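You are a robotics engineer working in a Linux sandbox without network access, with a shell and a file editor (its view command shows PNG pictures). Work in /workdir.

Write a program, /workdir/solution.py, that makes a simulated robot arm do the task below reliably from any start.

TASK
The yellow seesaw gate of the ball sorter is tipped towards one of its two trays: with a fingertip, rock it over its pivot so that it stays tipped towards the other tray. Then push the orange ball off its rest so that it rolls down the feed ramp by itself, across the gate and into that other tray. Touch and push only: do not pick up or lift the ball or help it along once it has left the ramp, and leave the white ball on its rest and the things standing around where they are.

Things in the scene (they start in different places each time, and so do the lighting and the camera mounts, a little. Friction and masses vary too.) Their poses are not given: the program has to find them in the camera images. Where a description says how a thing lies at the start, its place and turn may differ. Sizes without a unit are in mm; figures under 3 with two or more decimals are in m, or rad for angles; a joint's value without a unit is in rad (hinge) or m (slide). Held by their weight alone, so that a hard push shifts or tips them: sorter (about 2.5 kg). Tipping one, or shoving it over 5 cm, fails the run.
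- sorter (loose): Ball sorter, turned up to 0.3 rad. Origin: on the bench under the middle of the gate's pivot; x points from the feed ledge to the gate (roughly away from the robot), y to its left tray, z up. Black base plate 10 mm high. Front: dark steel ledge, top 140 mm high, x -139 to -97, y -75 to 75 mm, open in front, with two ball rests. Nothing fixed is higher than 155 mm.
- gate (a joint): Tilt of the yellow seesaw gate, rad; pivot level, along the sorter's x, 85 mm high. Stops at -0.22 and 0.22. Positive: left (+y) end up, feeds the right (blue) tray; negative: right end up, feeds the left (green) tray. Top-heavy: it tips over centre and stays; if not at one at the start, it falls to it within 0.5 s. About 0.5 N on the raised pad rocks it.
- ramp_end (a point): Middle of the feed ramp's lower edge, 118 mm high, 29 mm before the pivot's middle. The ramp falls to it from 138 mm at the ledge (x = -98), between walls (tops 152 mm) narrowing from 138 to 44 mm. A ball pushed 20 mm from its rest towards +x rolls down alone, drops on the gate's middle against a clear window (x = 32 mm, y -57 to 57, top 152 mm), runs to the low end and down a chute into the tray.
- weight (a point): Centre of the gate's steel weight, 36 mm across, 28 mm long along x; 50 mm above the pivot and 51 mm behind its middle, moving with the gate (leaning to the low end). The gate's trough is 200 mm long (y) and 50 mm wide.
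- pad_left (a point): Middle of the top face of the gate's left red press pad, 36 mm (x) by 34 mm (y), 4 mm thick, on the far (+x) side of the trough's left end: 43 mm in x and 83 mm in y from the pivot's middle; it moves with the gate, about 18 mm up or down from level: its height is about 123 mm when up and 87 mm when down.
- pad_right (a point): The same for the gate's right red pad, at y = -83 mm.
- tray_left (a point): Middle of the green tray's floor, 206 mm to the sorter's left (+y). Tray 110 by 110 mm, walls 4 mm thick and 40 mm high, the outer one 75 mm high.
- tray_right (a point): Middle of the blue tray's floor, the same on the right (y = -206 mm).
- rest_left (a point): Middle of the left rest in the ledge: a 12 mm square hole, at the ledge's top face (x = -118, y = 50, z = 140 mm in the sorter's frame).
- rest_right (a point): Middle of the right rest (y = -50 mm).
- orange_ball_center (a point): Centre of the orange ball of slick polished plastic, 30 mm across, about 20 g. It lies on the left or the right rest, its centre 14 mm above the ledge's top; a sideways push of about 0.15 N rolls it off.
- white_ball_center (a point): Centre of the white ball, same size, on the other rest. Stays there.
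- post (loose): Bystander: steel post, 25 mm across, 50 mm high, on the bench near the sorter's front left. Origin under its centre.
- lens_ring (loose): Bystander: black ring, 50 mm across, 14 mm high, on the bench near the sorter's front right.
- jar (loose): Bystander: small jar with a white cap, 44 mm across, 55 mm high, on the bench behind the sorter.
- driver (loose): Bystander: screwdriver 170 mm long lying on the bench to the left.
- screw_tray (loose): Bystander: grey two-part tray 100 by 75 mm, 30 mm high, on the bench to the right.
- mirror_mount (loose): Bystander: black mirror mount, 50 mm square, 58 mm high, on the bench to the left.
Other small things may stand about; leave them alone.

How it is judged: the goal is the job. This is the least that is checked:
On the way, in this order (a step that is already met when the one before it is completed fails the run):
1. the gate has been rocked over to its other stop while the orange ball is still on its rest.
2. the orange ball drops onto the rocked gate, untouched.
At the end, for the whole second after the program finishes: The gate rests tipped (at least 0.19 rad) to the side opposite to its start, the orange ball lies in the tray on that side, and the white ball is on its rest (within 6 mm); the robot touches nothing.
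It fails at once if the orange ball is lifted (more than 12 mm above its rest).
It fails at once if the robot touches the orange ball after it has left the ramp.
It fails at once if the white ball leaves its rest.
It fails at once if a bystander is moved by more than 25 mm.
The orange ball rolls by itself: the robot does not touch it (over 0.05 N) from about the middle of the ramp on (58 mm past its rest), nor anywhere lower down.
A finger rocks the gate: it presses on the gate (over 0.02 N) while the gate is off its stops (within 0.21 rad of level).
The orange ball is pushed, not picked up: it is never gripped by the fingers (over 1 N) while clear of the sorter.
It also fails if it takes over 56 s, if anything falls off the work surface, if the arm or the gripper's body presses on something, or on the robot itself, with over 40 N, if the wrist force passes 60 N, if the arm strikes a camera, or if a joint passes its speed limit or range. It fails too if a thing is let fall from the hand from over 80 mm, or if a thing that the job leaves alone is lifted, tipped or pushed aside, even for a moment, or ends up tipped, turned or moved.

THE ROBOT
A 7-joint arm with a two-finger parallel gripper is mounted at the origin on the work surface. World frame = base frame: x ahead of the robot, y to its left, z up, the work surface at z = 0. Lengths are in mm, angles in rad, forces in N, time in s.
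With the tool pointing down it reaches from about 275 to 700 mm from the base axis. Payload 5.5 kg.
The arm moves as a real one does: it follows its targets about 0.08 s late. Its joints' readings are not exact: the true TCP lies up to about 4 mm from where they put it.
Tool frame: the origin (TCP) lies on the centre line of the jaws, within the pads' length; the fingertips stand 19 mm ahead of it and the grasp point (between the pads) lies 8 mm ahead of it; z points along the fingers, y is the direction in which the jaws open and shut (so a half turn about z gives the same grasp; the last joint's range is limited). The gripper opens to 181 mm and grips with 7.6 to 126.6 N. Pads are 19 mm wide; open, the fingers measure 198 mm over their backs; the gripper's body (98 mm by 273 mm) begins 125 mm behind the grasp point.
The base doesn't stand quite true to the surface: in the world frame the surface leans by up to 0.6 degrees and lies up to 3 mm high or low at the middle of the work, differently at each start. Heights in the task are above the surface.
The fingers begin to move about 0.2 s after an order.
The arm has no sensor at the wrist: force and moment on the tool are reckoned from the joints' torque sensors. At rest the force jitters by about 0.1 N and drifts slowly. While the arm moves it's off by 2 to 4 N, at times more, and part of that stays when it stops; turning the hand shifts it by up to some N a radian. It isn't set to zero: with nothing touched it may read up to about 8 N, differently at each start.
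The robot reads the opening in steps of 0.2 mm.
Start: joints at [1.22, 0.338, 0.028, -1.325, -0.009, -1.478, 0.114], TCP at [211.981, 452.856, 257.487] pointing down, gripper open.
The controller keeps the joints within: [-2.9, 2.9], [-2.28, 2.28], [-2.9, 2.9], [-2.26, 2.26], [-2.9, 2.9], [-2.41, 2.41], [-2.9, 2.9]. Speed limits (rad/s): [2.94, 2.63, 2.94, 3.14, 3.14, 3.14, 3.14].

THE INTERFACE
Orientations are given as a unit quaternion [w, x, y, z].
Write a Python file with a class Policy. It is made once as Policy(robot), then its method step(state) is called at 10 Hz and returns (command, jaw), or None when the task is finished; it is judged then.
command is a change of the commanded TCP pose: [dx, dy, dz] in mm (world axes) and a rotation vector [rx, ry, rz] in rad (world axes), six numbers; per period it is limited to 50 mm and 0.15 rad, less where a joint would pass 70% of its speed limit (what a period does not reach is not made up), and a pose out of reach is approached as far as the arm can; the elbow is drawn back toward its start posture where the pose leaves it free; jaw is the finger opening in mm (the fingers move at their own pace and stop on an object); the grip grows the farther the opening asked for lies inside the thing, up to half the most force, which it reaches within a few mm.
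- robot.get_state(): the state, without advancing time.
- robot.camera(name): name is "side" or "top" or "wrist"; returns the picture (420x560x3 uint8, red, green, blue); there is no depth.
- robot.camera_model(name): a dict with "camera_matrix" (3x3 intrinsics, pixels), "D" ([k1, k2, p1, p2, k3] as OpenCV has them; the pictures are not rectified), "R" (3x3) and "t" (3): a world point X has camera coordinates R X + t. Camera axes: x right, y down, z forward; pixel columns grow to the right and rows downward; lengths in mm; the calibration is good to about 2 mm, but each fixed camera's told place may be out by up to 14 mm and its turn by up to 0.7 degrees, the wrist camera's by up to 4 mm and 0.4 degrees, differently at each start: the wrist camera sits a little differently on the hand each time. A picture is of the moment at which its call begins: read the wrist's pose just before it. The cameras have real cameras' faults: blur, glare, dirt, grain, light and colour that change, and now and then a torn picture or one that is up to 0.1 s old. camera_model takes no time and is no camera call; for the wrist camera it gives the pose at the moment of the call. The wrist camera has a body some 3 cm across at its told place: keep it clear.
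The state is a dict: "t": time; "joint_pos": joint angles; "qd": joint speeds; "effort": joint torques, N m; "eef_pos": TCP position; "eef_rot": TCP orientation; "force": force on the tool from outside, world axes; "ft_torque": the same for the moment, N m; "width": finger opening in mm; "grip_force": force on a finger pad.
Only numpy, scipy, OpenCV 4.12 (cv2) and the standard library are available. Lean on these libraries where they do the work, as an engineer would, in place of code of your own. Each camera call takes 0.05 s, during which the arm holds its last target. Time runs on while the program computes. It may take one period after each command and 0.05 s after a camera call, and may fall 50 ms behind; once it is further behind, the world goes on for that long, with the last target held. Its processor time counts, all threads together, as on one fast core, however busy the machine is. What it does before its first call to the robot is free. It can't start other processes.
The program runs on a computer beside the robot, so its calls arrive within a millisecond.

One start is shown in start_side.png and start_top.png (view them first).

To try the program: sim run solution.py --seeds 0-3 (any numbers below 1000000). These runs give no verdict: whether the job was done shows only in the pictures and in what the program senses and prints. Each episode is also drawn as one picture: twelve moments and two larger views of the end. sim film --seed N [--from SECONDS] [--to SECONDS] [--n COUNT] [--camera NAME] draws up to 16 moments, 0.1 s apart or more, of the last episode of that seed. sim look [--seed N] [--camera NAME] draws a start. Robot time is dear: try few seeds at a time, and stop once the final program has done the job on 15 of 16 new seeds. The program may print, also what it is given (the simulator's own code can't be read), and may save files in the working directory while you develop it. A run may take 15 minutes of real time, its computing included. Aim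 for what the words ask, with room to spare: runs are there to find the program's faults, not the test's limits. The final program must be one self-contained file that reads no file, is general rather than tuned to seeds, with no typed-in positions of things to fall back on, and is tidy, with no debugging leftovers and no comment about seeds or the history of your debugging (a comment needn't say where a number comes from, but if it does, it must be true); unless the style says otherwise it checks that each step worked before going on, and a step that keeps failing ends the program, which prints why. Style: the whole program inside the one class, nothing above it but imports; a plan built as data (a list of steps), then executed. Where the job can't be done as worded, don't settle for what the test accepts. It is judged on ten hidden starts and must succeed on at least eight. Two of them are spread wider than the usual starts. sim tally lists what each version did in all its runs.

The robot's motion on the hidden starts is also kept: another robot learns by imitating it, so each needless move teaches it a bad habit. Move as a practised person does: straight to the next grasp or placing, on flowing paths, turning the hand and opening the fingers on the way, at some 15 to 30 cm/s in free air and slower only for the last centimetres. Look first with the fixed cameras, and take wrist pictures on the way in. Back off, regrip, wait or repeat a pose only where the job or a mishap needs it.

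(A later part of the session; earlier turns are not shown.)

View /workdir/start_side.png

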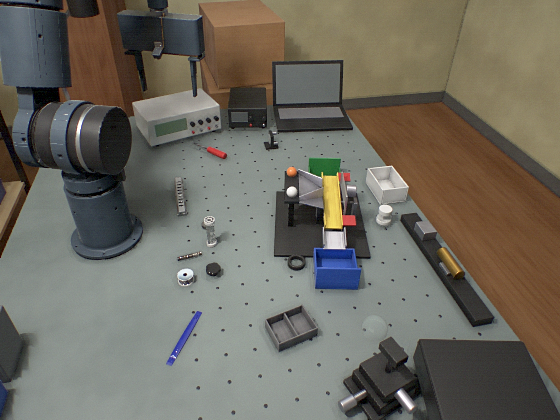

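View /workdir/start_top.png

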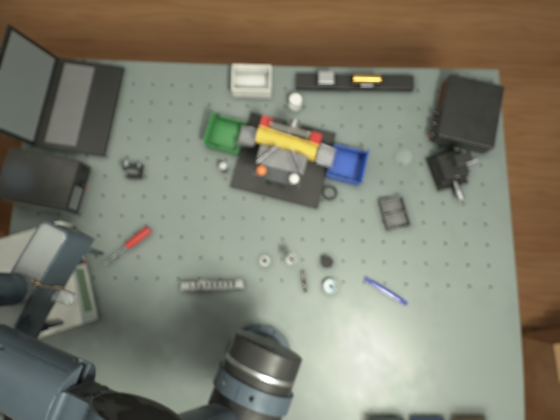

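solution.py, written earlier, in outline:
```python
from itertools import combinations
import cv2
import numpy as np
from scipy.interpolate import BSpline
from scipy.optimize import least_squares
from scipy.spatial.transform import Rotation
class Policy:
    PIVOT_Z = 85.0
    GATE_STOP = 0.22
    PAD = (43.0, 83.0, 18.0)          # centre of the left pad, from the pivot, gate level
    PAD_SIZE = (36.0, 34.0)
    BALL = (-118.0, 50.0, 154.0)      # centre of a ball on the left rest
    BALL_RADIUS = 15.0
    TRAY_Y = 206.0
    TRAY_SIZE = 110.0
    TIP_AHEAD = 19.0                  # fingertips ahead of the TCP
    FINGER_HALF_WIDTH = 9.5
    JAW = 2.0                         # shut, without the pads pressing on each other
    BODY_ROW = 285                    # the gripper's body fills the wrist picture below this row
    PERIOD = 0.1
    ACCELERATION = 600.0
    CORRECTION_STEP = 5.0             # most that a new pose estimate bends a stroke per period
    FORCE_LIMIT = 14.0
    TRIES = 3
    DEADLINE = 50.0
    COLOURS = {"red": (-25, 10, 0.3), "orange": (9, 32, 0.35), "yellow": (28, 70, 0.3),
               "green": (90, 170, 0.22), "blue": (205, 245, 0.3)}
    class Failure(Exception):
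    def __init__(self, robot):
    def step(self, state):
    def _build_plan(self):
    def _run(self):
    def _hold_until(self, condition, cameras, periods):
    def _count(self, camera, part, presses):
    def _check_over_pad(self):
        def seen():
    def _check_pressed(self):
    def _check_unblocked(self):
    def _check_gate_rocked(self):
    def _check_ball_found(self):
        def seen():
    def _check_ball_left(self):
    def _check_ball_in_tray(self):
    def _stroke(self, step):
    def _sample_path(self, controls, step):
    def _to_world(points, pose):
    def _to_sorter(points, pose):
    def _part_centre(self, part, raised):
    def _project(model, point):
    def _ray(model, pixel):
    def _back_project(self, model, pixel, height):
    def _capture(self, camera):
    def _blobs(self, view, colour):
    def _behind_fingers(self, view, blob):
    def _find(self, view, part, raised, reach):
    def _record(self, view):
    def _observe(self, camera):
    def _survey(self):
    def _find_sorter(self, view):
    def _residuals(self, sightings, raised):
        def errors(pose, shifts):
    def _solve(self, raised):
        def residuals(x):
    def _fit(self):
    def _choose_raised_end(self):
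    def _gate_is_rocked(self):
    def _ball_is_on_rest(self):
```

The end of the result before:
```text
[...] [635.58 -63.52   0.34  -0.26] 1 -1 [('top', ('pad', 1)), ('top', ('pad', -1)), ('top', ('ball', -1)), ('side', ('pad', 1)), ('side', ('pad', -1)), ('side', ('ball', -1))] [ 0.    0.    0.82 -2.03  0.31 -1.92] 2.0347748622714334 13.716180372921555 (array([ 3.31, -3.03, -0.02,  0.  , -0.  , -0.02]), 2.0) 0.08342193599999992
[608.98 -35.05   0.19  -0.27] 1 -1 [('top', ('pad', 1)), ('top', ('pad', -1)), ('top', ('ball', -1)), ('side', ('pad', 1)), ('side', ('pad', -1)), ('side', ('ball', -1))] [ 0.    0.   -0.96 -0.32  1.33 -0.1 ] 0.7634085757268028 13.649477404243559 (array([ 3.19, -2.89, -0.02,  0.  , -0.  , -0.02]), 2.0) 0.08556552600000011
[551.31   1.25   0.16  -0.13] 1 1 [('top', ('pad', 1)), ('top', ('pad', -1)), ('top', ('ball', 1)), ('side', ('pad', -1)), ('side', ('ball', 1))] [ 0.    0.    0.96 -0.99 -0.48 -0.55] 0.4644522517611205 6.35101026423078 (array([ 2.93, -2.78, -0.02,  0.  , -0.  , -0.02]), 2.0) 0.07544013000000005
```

```bash
cd /workdir; cat > devtail.py <<'E'


import pickle, time, os
_Base = Policy
class _Rob:
    def __init__(s, r, log): s.r=r; s.log=log
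    def camera_model(s,n): return s.r.camera_model(n)
    def get_state(s): return s.r.get_state()
    def camera(s,n):
        m=s.r.camera_model(n); st=s.r.get_state(); im=s.r.camera(n); s.log['img'].append((n,m,st,im)); return im
class Policy(_Base):
    def __init__(s, robot):
        s.log={'img':[],'st':[]}; s.nm=''
        super().__init__(_Rob(robot,s.log))
    def _stroke(s, step):
        s.nm=step['name']
        print('%.2f'%s.state['t'], step['name'], s.pose.round(2), s.raised, s.ball_side, len(s.sightings))
        return (yield from super()._stroke(step))
    def step(s, st):
        t=time.process_time()
        out=super().step(st)
        s.log['st'].append((st,None if out is None else out[0],s.target.copy(),s.pose.copy(),s.nm,time.process_time()-t,len(s.log['img'])))
        if out is None:
            s.log['sight']=s.sightings; s.log['raised']=s.raised; s.log['ball']=s.ball_side; s.log['shifts']=s.shifts
            fn='/workdir/d/r%d.pkl'%(time.time()*1000)
            pickle.dump(s.log,open(fn,'wb')); print(fn,'t=%.2f'%st['t'],s.pose.round(2))
        return out
E
cat > mk.sh <<'E'
cat solution.py devtail.py > dev.py
E
sh mk.sh; sim run dev.py --seeds 1
```

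```text
seed 1: ran (10.3 s)
  peaks (forces smoothed over 0.04 s; joint_speed as a share of its limit): {'wrist_N': 3.63, 'joint_speed': 0.24}
  printed:
    0.00 reach the raised pad [ 6.1569e+02  1.2650e+01 -1.5000e-01  2.6000e-01] 1 -1 5
    3.10 press the pad [6.2022e+02 4.8300e+00 6.5000e-01 2.6000e-01] 1 -1 12
    4.10 lift off the pad [6.2022e+02 4.8300e+00 6.5000e-01 2.6000e-01] 1 -1 12
    4.85 reach behind the ball [6.2024e+02 4.8000e+00 6.4000e-01 2.6000e-01] 1 -1 16
    6.55 push the ball [6.1938e+02 5.1000e+00 9.1000e-01 2.6000e-01] 1 -1 27
    7.80 withdraw [6.1938e+02 5.1000e+00 9.1000e-01 2.6000e-01] 1 -1 27
    Done: the gate is rocked over and the orange ball lies in its tray.
    /workdir/d/r1799216840213.pkl t=8.90 [6.1938e+02 5.1000e+00 9.1000e-01 2.6000e-01]
seed 1 drawn, picture: /workdir/pics/film_7_1.png
1 run
```

View /workdir/pics/film_7_1.png

```bash
cd /workdir; cat > an.py <<'E'
import pickle,glob,sys,cv2,numpy as np
from solution import Policy
np.set_printoptions(precision=1,suppress=True,linewidth=170)
f=sys.argv[1] if len(sys.argv)>1 else sorted(glob.glob('d/r*.pkl'))[-1]
L=pickle.load(open(f,'rb')); P=L['st'][-1][3]
for st,c,tg,pose,nm,cpu,n in L['st']:
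    print('%.2f'%st['t'],nm[:10],'tip',Policy._to_sorter(st['eef_pos']-[0,0,19],P),'tgt',Policy._to_sorter(tg,P),'F',st['force'],'w',round(st['width']),'pose',pose[:3],round(pose[3],3),'cpu %.3f'%cpu,n,None if c is None else round(c[5],3))
p=Policy(None)
for s in L['sight']:
    r=L['raised']*(1 if s['presses']==0 else -1)
    print(s['camera'],s['part'],s['presses'],round(s['sigma'],1),p._residuals([s],r)(P,L['shifts'])*s['sigma'])
ims=[]
for n,m,st,im in L['img']:
    im=im[...,::-1].astype(np.float32); im=np.clip(im*min(6,230/np.percentile(im[:285],98)),0,255).astype(np.uint8).copy()
    cv2.putText(im,'%s %.2f'%(n,st['t']),(5,400),0,1,(0,255,255),2); ims.append(cv2.resize(im,(400,300),interpolation=cv2.INTER_AREA))
while len(ims)%5: ims.append(ims[0]*0)
cv2.imwrite('a.png',np.vstack([np.hstack(ims[i:i+5]) for i in range(0,len(ims),5)]))
E
python3 an.py
```

View /workdir/a.png

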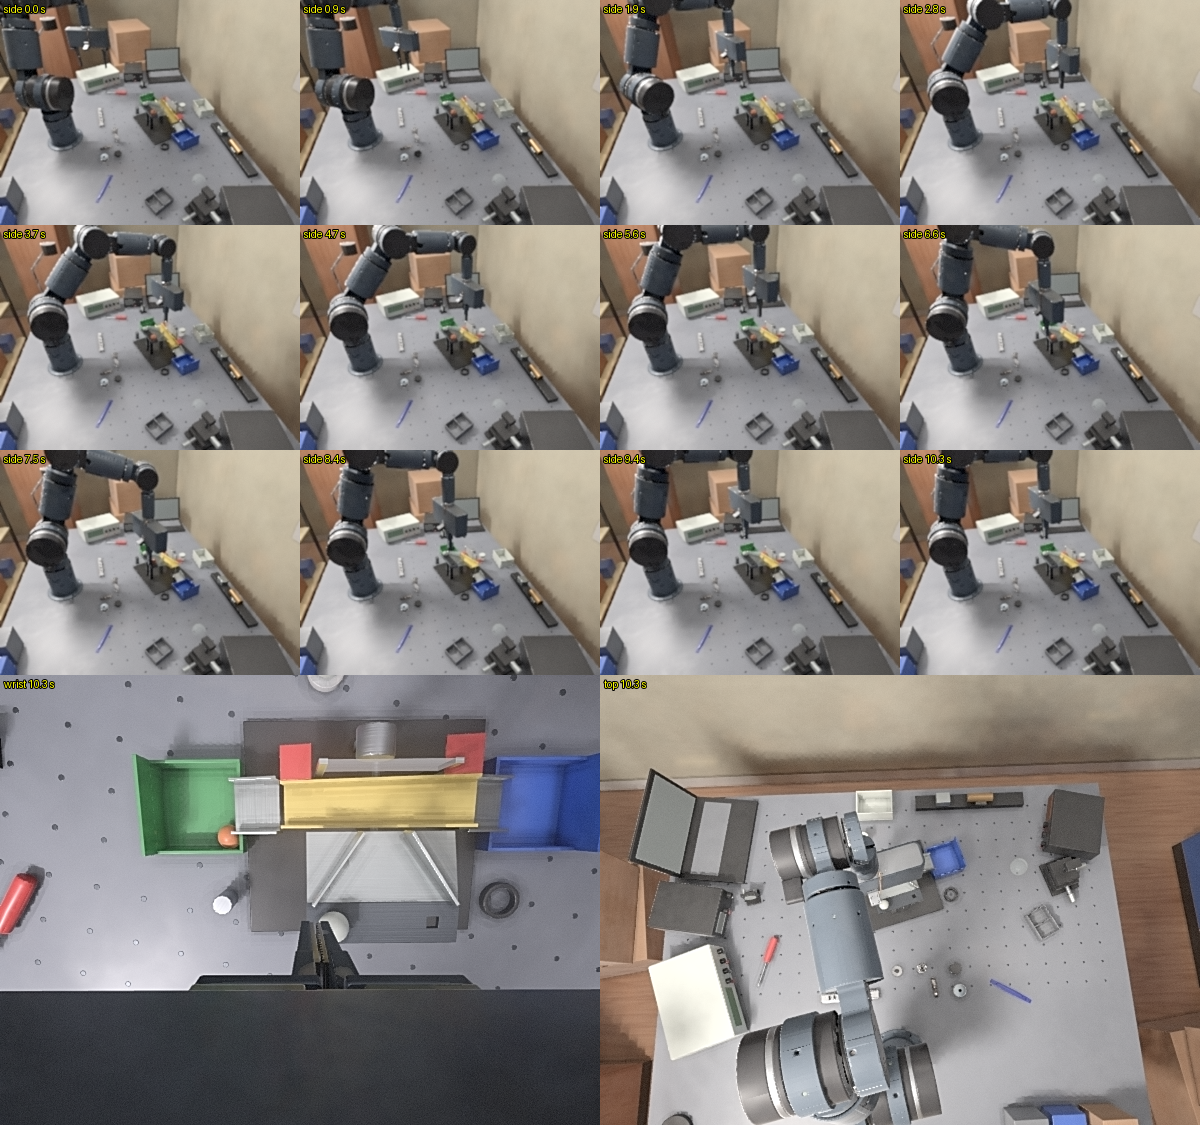

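```text
0.00 reach the  tip [-280.5  536.4  237.1] tgt [-278.1  533.1  237.1] F [-0.3 -3.7 -0.9] w 181 pose [615.7  12.6  -0.1] 0.263 cpu 0.216 2 -0.014
0.20 reach the  tip [-280.5  536.4  237.1] tgt [-273.3  526.5  237.1] F [-0.7 -3.7 -1.1] w 181 pose [615.7  12.6  -0.1] 0.263 cpu 0.043 3 -0.027
0.35 reach the  tip [-277.7  533.6  237.5] tgt [-264.4  514.3  236.9] F [-0.  -0.9 -1.4] w 176 pose [615.7  12.6  -0.1] 0.263 cpu 0.000 3 -0.05
0.45 reach the  tip [-271.3  526.8  238.6] tgt [-251.9  497.2  236.7] F [-1.1 -0.1  0.3] w 157 pose [615.7  12.6  -0.1] 0.263 cpu 0.016 4 -0.069
0.60 reach the  tip [-259.6  509.8  238.4] tgt [-236.1  475.4  236.3] F [-0.8 -2.4 -2.4] w 125 pose [615.7  12.6  -0.1] 0.263 cpu 0.000 4 -0.084
0.70 reach the  tip [-248.5  494.1  237.6] tgt [-219.5  452.7  235.8] F [-3.1 -3.4 -3.2] w 103 pose [615.7  12.6  -0.1] 0.263 cpu 0.040 5 -0.083
0.85 reach the  tip [-229.6  467.5  237.5] tgt [-202.9  429.9  235.1] F [-1.9 -2.7  0.2] w 70 pose [615.7  12.6  -0.1] 0.263 cpu 0.000 5 -0.079
0.95 reach the  tip [-216.   449.1  238. ] tgt [-186.3  407.2  234.3] F [-3.  0. -1.] w 49 pose [615.7  12.6  -0.1] 0.263 cpu 0.026 6 -0.074
1.10 reach the  tip [-198.5  420.6  237.2] tgt [-169.8  384.5  233.4] F [-1.9 -2.9 -1.3] w 16 pose [615.7  12.6  -0.1] 0.263 cpu 0.000 6 -0.068
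1.20 reach the  tip [-186.3  401.5  234.6] tgt [-153.2  361.7  232.2] F [-2.8 -2.2 -0.1] w 4 pose [615.7  12.6  -0.1] 0.263 cpu 0.050 7 -0.063
1.35 reach the  tip [-166.8  375.2  233.1] tgt [-136.6  339.   230.9] F [-4.  -3.3 -0.6] w 2 pose [615.7  12.6  -0.1] 0.263 cpu 0.000 7 -0.057
1.45 reach the  tip [-151.6  357.6  232.6] tgt [-120.1  316.3  229.3] F [-2.8 -2.5 -1.3] w 2 pose [615.7  12.6  -0.1] 0.263 cpu 0.051 8 -0.052
1.60 reach the  tip [-131.7  331.3  230.4] tgt [-103.5  293.6  227.4] F [-2.9 -1.9 -1.9] w 2 pose [615.7  12.6  -0.1] 0.263 cpu 0.000 8 -0.045
1.70 reach the  tip [-117.1  312.9  229.8] tgt [-87.  270.9 225.2] F [-3.1 -3.1 -0.7] w 2 pose [615.7  12.6  -0.1] 0.263 cpu 0.041 9 -0.039
1.85 reach the  tip [-98.7 285.9 226.7] tgt [-70.5 248.3 222.7] F [-5.7 -1.4 -2.2] w 2 pose [615.7  12.6  -0.1] 0.263 cpu 0.000 9 -0.031
1.95 reach the  tip [-83.9 264.8 226.2] tgt [-52.9 220.8 219.7] F [-3.1 -2.  -0.3] w 2 pose [620.7   0.4   0.1] 0.258 cpu 0.045 10 -0.027
2.10 reach the  tip [-65.6 235.9 222.4] tgt [-35.4 193.4 216.2] F [-5.4 -1.4 -3.1] w 2 pose [620.7   0.4   0.1] 0.258 cpu 0.001 10 -0.014
2.20 reach the  tip [-50.  213.8 221.1] tgt [-18.5 169.6 211.9] F [-2.8 -3.5 -1.6] w 2 pose [620.7   1.5   0.2] 0.258 cpu 0.030 11 0.0
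2.35 reach the  tip [-31.3 184.5 214.8] tgt [ -2.1 146.6 206.6] F [-4.2 -0.8 -3.1] w 2 pose [620.7   1.5   0.2] 0.258 cpu 0.001 11 0.0
2.45 reach the  tip [-16.3 164.6 212.8] tgt [ 13.6 125.1 199.6] F [-3.2 -2.2 -1.2] w 2 pose [621.7   2.9   0.2] 0.272 cpu 0.027 12 0.014
2.60 reach the  tip [  1.6 139.  204.3] tgt [ 28.3 105.2 190.5] F [-5.2 -1.  -3.1] w 2 pose [621.7   2.9   0.2] 0.272 cpu 0.000 12 -0.0
2.70 reach the  tip [ 15.8 120.9 199.9] tgt [ 38.8  91.7 180.5] F [-4.1 -1.7 -0.2] w 2 pose [621.    4.1   0.6] 0.27 cpu 0.039 13 -0.002
2.85 reach the  tip [ 30.8  99.8 186.7] tgt [ 44.7  84.1 169.8] F [-4.3 -2.9 -1. ] w 2 pose [621.    4.1   0.6] 0.27 cpu 0.001 13 -0.0
2.95 reach the  tip [ 38.   89.7 179. ] tgt [ 46.2  82.5 159.7] F [-4.8 -3.7  0.8] w 2 pose [620.2   4.8   0.7] 0.263 cpu 0.025 14 -0.006
3.10 press the  tip [ 45.5  83.8 166.8] tgt [ 46.2  82.5 152.9] F [-4.2 -2.4 -1.1] w 2 pose [620.2   4.8   0.7] 0.263 cpu 0.010 14 -0.0
3.20 press the  tip [ 49.4  82.7 161.6] tgt [ 46.2  82.6 146.1] F [-1.9 -3.3  0.7] w 2 pose [620.2   4.8   0.7] 0.263 cpu 0.000 14 -0.0
3.30 press the  tip [ 47.6  83.2 153.3] tgt [ 46.2  82.6 139.3] F [-3.9 -4.1 -0.8] w 2 pose [620.2   4.8   0.7] 0.263 cpu 0.000 14 -0.0
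3.40 press the  tip [ 47.1  83.7 146.1] tgt [ 46.2  82.6 132.5] F [-4.4 -3.2  0.3] w 2 pose [620.2   4.8   0.7] 0.263 cpu 0.000 14 -0.0
3.50 press the  tip [ 47.2  83.4 139.7] tgt [ 46.2  82.7 125.7] F [-1.7 -2.1 -2.1] w 2 pose [620.2   4.8   0.7] 0.263 cpu 0.001 14 -0.0
3.60 press the  tip [ 47.   83.1 132.6] tgt [ 46.2  82.7 118.9] F [-1.2 -2.4 -1.5] w 2 pose [620.2   4.8   0.7] 0.263 cpu 0.000 14 0.0
3.70 press the  tip [ 46.7  83.  125. ] tgt [ 46.2  82.7 112.1] F [-2.7 -3.  -3. ] w 2 pose [620.2   4.8   0.7] 0.263 cpu 0.000 14 0.0
3.80 press the  tip [ 46.6  83.  117.8] tgt [ 46.2  82.8 105.3] F [-3.4 -0.5 -2.6] w 2 pose [620.2   4.8   0.7] 0.263 cpu 0.000 14 0.0
3.90 press the  tip [ 46.5  83.  110.8] tgt [46.2 82.8 98.6] F [-3.8 -2.4  0.5] w 2 pose [620.2   4.8   0.7] 0.263 cpu 0.000 14 0.0
4.00 press the  tip [ 46.5  83.  104. ] tgt [46.2 82.8 95.7] F [-3.8 -2.8 -1. ] w 2 pose [620.2   4.8   0.7] 0.263 cpu 0.000 14 0.0
4.10 lift off t tip [46. 83. 98.] tgt [46.2 82.8 98.4] F [-3.2 -1.6 -3.6] w 2 pose [620.2   4.8   0.7] 0.263 cpu 0.000 14 0.0
4.20 lift off t tip [45.7 82.9 95.8] tgt [ 46.2  82.8 106.4] F [-3.  -2.8 -1.8] w 2 pose [620.2   4.8   0.6] 0.264 cpu 0.033 15 0.0
4.35 lift off t tip [44.4 83.2 95.5] tgt [ 46.2  82.8 119.7] F [-5.2 -1.5 -4.2] w 2 pose [620.2   4.8   0.6] 0.264 cpu 0.000 15 0.0
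4.45 lift off t tip [ 41.5  83.  102.6] tgt [ 46.2  82.8 136.6] F [-4.1 -5.1 -4.6] w 2 pose [620.2   4.8   0.6] 0.264 cpu 0.026 16 0.0
4.60 lift off t tip [ 46.   83.2 123.5] tgt [ 46.2  82.8 153.5] F [-3.5 -3.3 -1.5] w 2 pose [620.2   4.8   0.6] 0.264 cpu 0.000 16 0.0
4.70 lift off t tip [ 45.1  82.7 139.4] tgt [ 46.2  82.8 169.7] F [-3.8 -3.2 -2.2] w 2 pose [620.2   4.8   0.6] 0.264 cpu 0.061 17 0.0
4.85 reach behi tip [ 46.8  83.2 158.8] tgt [ 43.6  81.1 182.8] F [-1.6 -4.2 -0.3] w 2 pose [620.2   4.8   0.6] 0.264 cpu 0.000 17 0.0
4.95 reach behi tip [ 45.   82.6 171.5] tgt [ 35.9  76.  193.9] F [-2.  -4.4 -2.2] w 2 pose [620.2   4.8   0.6] 0.264 cpu 0.029 18 -0.0
5.10 reach behi tip [ 43.2  80.7 186. ] tgt [ 21.5  66.4 203.2] F [-1.5 -1.  -2.1] w 2 pose [620.2   4.8   0.6] 0.264 cpu 0.000 18 -0.0
5.20 reach behi tip [ 37.2  74.9 196.5] tgt [  1.   52.7 209.8] F [-0.  -0.4 -0.2] w 2 pose [620.2   4.8   0.6] 0.264 cpu 0.019 19 -0.0
5.35 reach behi tip [ 17.8  64.  208.7] tgt [-21.   38.  213.2] F [-1.9 -2.8  0.3] w 2 pose [620.2   4.8   0.6] 0.264 cpu 0.000 19 -0.0
5.45 reach behi tip [ -1.9  51.5 211.5] tgt [-43.1  23.3 214.6] F [-3.1 -3.7 -0.9] w 2 pose [620.2   4.8   0.6] 0.264 cpu 0.028 20 -0.0
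5.60 reach behi tip [-26.9  32.8 219. ] tgt [-65.2   8.5 214.6] F [-4.3 -0.8  0.5] w 2 pose [620.2   4.8   0.6] 0.264 cpu 0.000 20 -0.0
5.70 reach behi tip [-45.6  21.5 217.3] tgt [-87.4  -6.3 213.6] F [-2.9 -3.3 -0.7] w 2 pose [620.2   4.8   0.6] 0.264 cpu 0.033 21 -0.0
5.85 reach behi tip [-71.4   3.4 219.1] tgt [-109.4  -21.   211. ] F [-2.1 -3.1  0.1] w 2 pose [620.2   4.8   0.6] 0.264 cpu 0.000 21 -0.0
5.95 reach behi tip [-89.7  -8.2 215.9] tgt [-130.1  -34.8  206. ] F [-3.5 -1.5 -1.7] w 2 pose [620.2   4.8   0.6] 0.264 cpu 0.018 22 0.0
6.10 reach behi tip [-115.   -25.8  214.2] tgt [-145.   -44.7  198.6] F [-1.5 -1.1 -0.6] w 2 pose [620.2   4.8   0.6] 0.264 cpu 0.000 22 0.0
6.20 reach behi tip [-130.8  -36.4  208. ] tgt [-153.1  -50.1  189.5] F [-5.3 -1.9 -0.7] w 2 pose [620.2   4.8   0.6] 0.264 cpu 0.025 23 0.0
6.35 reach behi tip [-147.2  -47.5  200.1] tgt [-155.4  -51.7  179.7] F [-4.9 -3.4 -0.2] w 2 pose [620.2   4.8   0.6] 0.264 cpu 0.000 23 0.0
6.45 reach behi tip [-151.2  -50.6  190.8] tgt [-155.4  -51.7  179.7] F [-2.8 -2.7 -0.2] w 2 pose [620.2   4.8   0.6] 0.264 cpu 0.000 23 0.0
6.55 push the b tip [-155.4  -51.3  182.9] tgt [-155.5  -51.5  176.6] F [-1.7 -2.4 -2.5] w 2 pose [619.4   5.1   0.9] 0.257 cpu 0.034 24 -0.001
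6.70 push the b tip [-154.5  -52.   181.9] tgt [-155.6  -51.1  170.6] F [-2.  -2.3  0.6] w 2 pose [619.4   5.1   0.9] 0.257 cpu 0.000 24 -0.001
6.80 push the b tip [-153.9  -52.4  178. ] tgt [-155.5  -50.8  164.5] F [-0.8 -2.6  0. ] w 2 pose [619.4   5.1   0.9] 0.257 cpu 0.000 24 -0.001
6.90 push the b tip [-155.3  -51.8  170.6] tgt [-155.1  -50.5  158.4] F [-2.  -2.4 -1.8] w 2 pose [619.4   5.1   0.9] 0.257 cpu 0.000 24 -0.001
7.00 push the b tip [-156.   -51.6  163.6] tgt [-153.9  -50.1  152.5] F [-0.2 -3.   0.5] w 2 pose [619.4   5.1   0.9] 0.257 cpu 0.000 24 -0.001
7.10 push the b tip [-155.7  -51.9  157.5] tgt [-150.8  -50.   150. ] F [-3.3 -4.4 -0.6] w 2 pose [619.4   5.1   0.9] 0.257 cpu 0.000 24 -0.001
7.20 push the b tip [-154.4  -51.4  152.4] tgt [-145.  -50.  150.] F [-4.3 -4.8 -1.2] w 2 pose [619.4   5.1   0.9] 0.257 cpu 0.000 24 -0.001
7.30 push the b tip [-152.6  -48.9  148.5] tgt [-138.9  -50.   150. ] F [-5.4 -4.1 -1.9] w 2 pose [619.4   5.1   0.9] 0.257 cpu 0.000 24 -0.0
7.40 push the b tip [-145.1  -47.5  147.5] tgt [-132.8  -50.   150. ] F [-2.9 -3.7 -1.2] w 2 pose [619.4   5.1   0.9] 0.257 cpu 0.000 24 -0.0
7.50 push the b tip [-136.9  -47.5  148.8] tgt [-126.7  -50.   150. ] F [-4.7 -2.1 -0.6] w 2 pose [619.4   5.1   0.9] 0.257 cpu 0.000 24 -0.0
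7.60 push the b tip [-130.7  -48.5  149.4] tgt [-120.6  -50.   150. ] F [-3.4 -2.7 -1.3] w 2 pose [619.4   5.1   0.9] 0.257 cpu 0.000 24 0.0
7.70 push the b tip [-124.8  -49.1  149.7] tgt [-117.5  -50.   150. ] F [-2.1 -3.3 -0.8] w 2 pose [619.4   5.1   0.9] 0.257 cpu 0.000 24 0.0
7.80 withdraw tip [-119.2  -49.3  149.9] tgt [-117.8  -49.9  153.2] F [-1.6 -3.3  0.6] w 2 pose [619.4   5.1   0.9] 0.257 cpu 0.001 24 0.0
7.90 withdraw tip [-117.2  -49.2  150.1] tgt [-118.3  -48.1  162.5] F [-1.9 -3.6 -1.1] w 2 pose [619.4   5.1   0.9] 0.257 cpu 0.000 24 0.0
8.00 withdraw tip [-119.2  -48.7  152.4] tgt [-118.   -41.   176.7] F [-1.2 -4.6 -1.4] w 2 pose [619.4   5.1   0.9] 0.257 cpu 0.000 24 0.0
8.10 withdraw tip [-120.6  -47.2  162. ] tgt [-116.2  -27.3  191.6] F [-2.7 -4.9 -1.7] w 2 pose [619.4   5.1   0.9] 0.257 cpu 0.000 24 0.0
8.20 withdraw tip [-119.6  -41.1  178. ] tgt [-113.4  -10.9  203.8] F [-3.  -4.1 -1.3] w 2 pose [619.4   5.1   0.9] 0.257 cpu 0.000 24 0.0
8.30 withdraw tip [-116.8  -27.5  193.7] tgt [-110.2    6.7  214. ] F [-2.8 -5.8 -0.1] w 2 pose [619.4   5.1   0.9] 0.257 cpu 0.000 24 0.0
8.40 withdraw tip [-113.4  -10.4  206.1] tgt [-106.7   25.   222.8] F [-3.2 -2.5 -1.3] w 2 pose [619.4   5.1   0.9] 0.257 cpu 0.000 24 0.0
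8.50 withdraw tip [-110.     7.7  215.9] tgt [-102.9   43.5  230.5] F [-3.  -3.9 -0. ] w 2 pose [619.4   5.1   0.9] 0.257 cpu 0.000 24 0.0
8.60 withdraw tip [-106.4   26.2  224.4] tgt [-99.9  58.2 235.9] F [-3.4 -2.4 -0.6] w 2 pose [619.4   5.1   0.9] 0.257 cpu 0.000 24 0.0
8.70 withdraw tip [-102.5   44.2  231.6] tgt [-98.1  67.  239. ] F [-3.4 -3.8 -0.8] w 2 pose [619.4   5.1   0.9] 0.257 cpu 0.000 24 0.0
8.80 withdraw tip [-99.4  58.4 236.6] tgt [-97.5  70.  240. ] F [-3.3 -1.7 -0.2] w 2 pose [619.4   5.1   0.9] 0.257 cpu 0.000 24 0.0
8.90 withdraw tip [-97.7  66.8 239.2] tgt [-97.5  70.  240. ] F [-4.  -2.9  0.6] w 2 pose [619.4   5.1   0.9] 0.257 cpu 0.044 26 None
top ('pad', 1) 0 1.5 [ 1.1 -0. ]
top ('pad', -1) 0 1.5 [-0.3  0.8]
top ('ball', -1) 0 1.5 [-0.3 -1.1]
side ('pad', -1) 0 1.5 [0.3 0.5]
side ('ball', -1) 0 1.5 [ 0.  -0.1]
wrist ('pad', 1) 0 2.5 [-4.7 -0.3]
wrist ('pad', 1) 0 2.9 [-2.2  0.6]
wrist ('pad', 1) 0 2.9 [-0.1  0.1]
wrist ('pad', -1) 0 2.9 [-0.4  4.4]
wrist ('pad', 1) 0 2.8 [1.6 0.1]
wrist ('pad', -1) 0 2.8 [-0.   1.7]
wrist ('pad', -1) 0 1.8 [1.1 0.6]
side ('pad', -1) 1 1.5 [-0.9  0.2]
side ('ball', -1) 1 1.5 [-0.2 -0.4]
side ('pad', -1) 1 1.5 [-0.8  0.3]
side ('ball', -1) 1 1.5 [-0.2 -0.3]
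wrist ('pad', -1) 1 1.9 [0.7 1.3]
wrist ('pad', -1) 1 2.0 [0.3 1.8]
wrist ('pad', 1) 1 3.1 [-3.3 -1.3]
wrist ('pad', -1) 1 3.1 [-0.3  2.5]
wrist ('pad', 1) 1 3.0 [-7.6 -0.7]
wrist ('pad', -1) 1 3.0 [-0.4  2.4]
wrist ('pad', 1) 1 2.8 [ 2.1 -0.3]
wrist ('pad', -1) 1 2.8 [-0.1  1.5]
wrist ('pad', 1) 1 2.5 [ 2.  -0.4]
wrist ('pad', -1) 1 2.5 [-0.7  1.7]
wrist ('ball', -1) 1 1.2 [ 0.2 -1.1]
```

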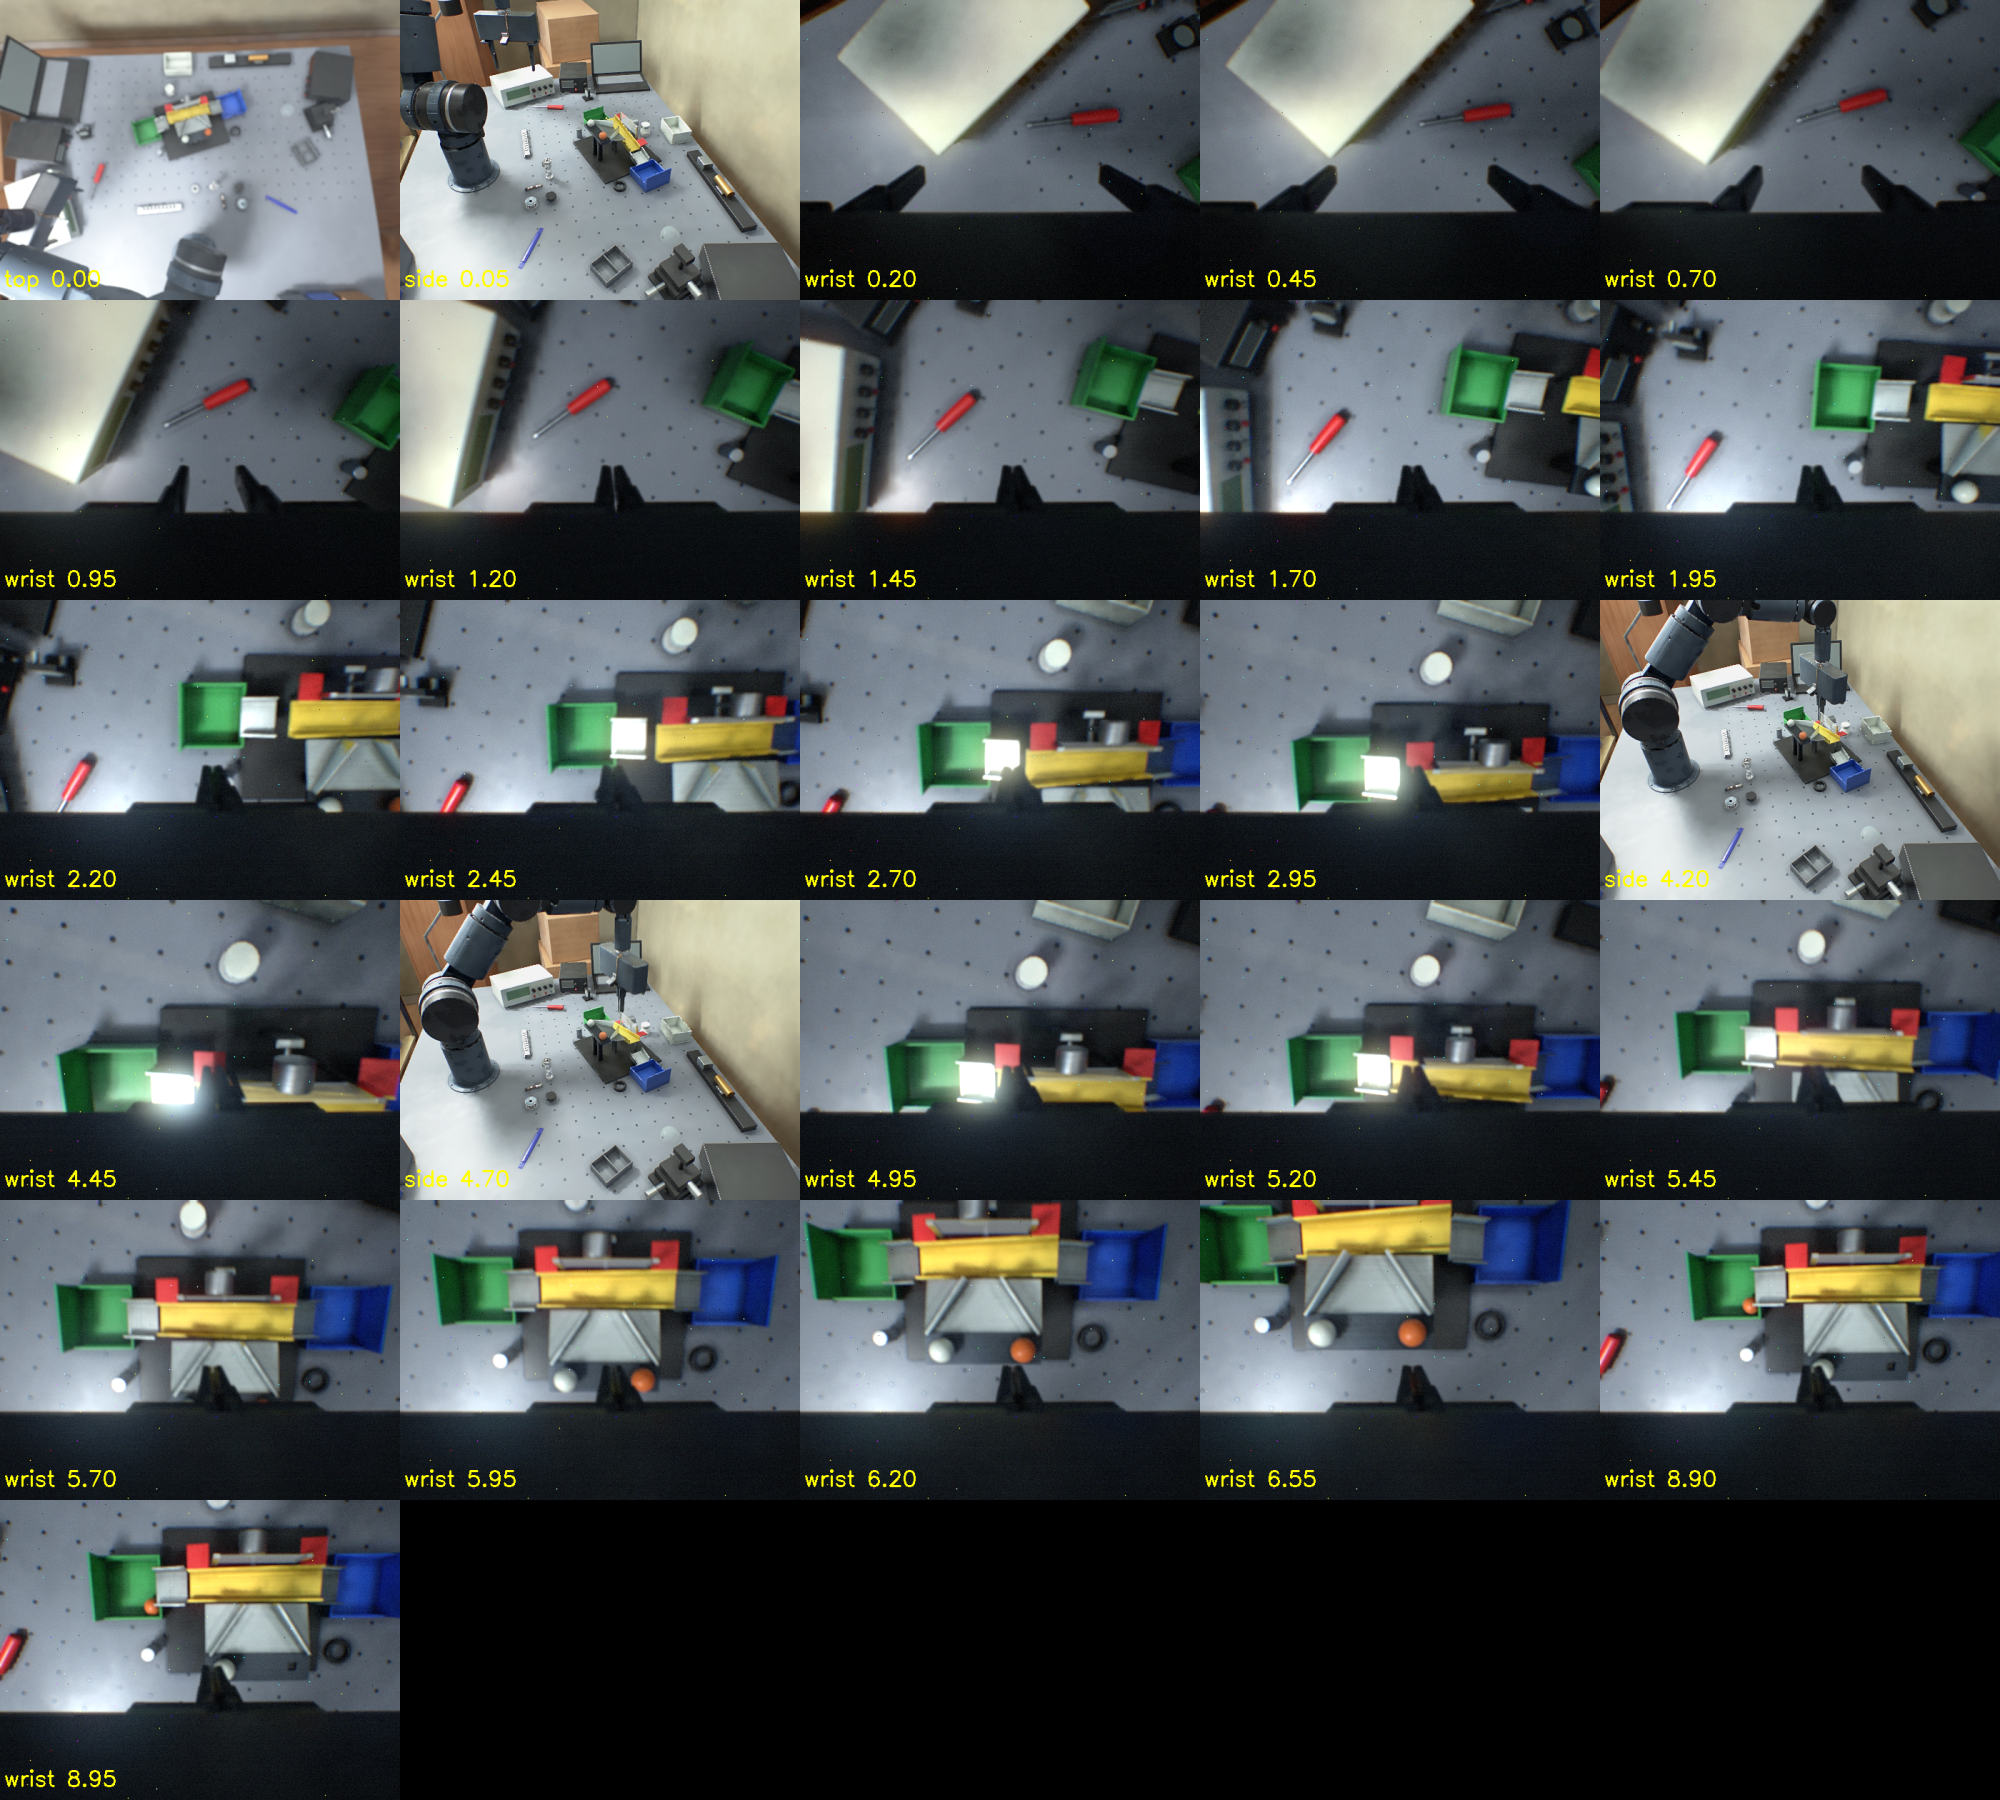

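```bash
cd /workdir; cat > kin.py <<'E'
import pickle,glob,numpy as np
from scipy.optimize import least_squares
from scipy.spatial.transform import Rotation as Ro
np.set_printoptions(precision=2,suppress=True,linewidth=170)
L=pickle.load(open(sorted(glob.glob('d/r*.pkl'))[-1],'rb'))
Q=np.array([s[0]['joint_pos'] for s in L['st']]);X=np.array([s[0]['eef_pos'] for s in L['st']])
for q,x in list(zip(Q,X))[::6]: print(q,np.hypot(*x[:2]).round(),x[2].round())
def fk(q,p):
    R=Ro.identity();x=np.array([0,0,p[0]])
    R=Ro.from_euler('ZYZ',[q[0],q[1],q[2]]);x=x+R.apply([p[4],0,p[1]])
    R=R*Ro.from_euler('YZ',[-q[3],q[4]]);x=x+R.apply([p[5],0,p[2]])
    R=R*Ro.from_euler('Y',-q[5]);return x+R.apply([0,0,p[3]])
r=least_squares(lambda p:np.r_[np.concatenate([fk(q,p)-x for q,x in zip(Q,X)]),p[4:]*.01],[340,400,400,400,0,0])
print(r.x,np.abs(r.fun).max())
d,a,b,c=r.x[:4]
for z in (115,180,220,255): print(z,np.sqrt((a+b)**2-(z+c-d)**2))
E
python3 kin.py
```

```text
[ 1.22  0.34  0.03 -1.33 -0.01 -1.48  0.11] 500.0 257.0
[ 1.11  0.33 -0.06 -1.35  0.02 -1.47  0.19] 487.0 257.0
[ 0.83  0.39 -0.16 -1.29  0.06 -1.46  0.24] 502.0 250.0
[ 0.47  0.56 -0.13 -1.07  0.07 -1.51  0.11] 570.0 235.0
[ 0.23  0.75  0.   -0.85  0.   -1.54 -0.03] 649.0 187.0
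[ 0.22  0.76  0.02 -0.95 -0.01 -1.43 -0.02] 651.0 145.0
[ 0.21  0.77  0.04 -1.02 -0.03 -1.36 -0.01] 648.0 115.0
[ 0.18  0.71  0.1  -0.85 -0.07 -1.57 -0.  ] 648.0 206.0
[ 0.08  0.47  0.01 -1.19 -0.01 -1.48 -0.18] 550.0 239.0
[-0.01  0.36 -0.07 -1.46  0.03 -1.32 -0.35] 489.0 203.0
[-0.01  0.39 -0.07 -1.52  0.03 -1.24 -0.34] 490.0 172.0
[-0.02  0.44 -0.03 -1.43  0.01 -1.27 -0.31] 522.0 170.0
[ 0.04  0.39  0.   -1.35 -0.   -1.41 -0.21] 513.0 226.0
[-243.18  432.14  353.62 -146.91   -0.41   20.23] 55.362224700540935
115 756.82627801343
180 735.5924803050802
220 719.3016975873029
255 702.8735575042977
```

```bash
cd /workdir; cat >> kin.py <<'E'
m=np.abs(Q[:,2])<.08;q=Q[m];rr=np.hypot(X[m,0],X[m,1]);z=X[m,2]
t1=q[:,1];t2=q[:,1]-q[:,3];o=np.ones_like(t1);n=0*o
A=np.vstack([np.c_[np.sin(t1),np.cos(t1),np.sin(t2),np.cos(t2),o,n],np.c_[np.cos(t1),-np.sin(t1),np.cos(t2),-np.sin(t2),n,o]])
s=np.linalg.lstsq(A,np.r_[rr,z],rcond=None)[0];print(s,np.abs(A@s-np.r_[rr,z]).max())
Lr=np.hypot(*s[:2])+np.hypot(*s[2:4])
for z in (115,180,200,220,255): print(z,s[4]+np.sqrt(Lr**2-(z-s[5])**2))
E
python3 kin.py | tail -6
```

```text
[437.58   1.14 353.3   26.32   1.16 -94.64] 11.064681159081715
115 764.7738844888942
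180 743.8762053604443
200 736.1712711173916
220 727.8344607456678
255 711.6567404336652
```

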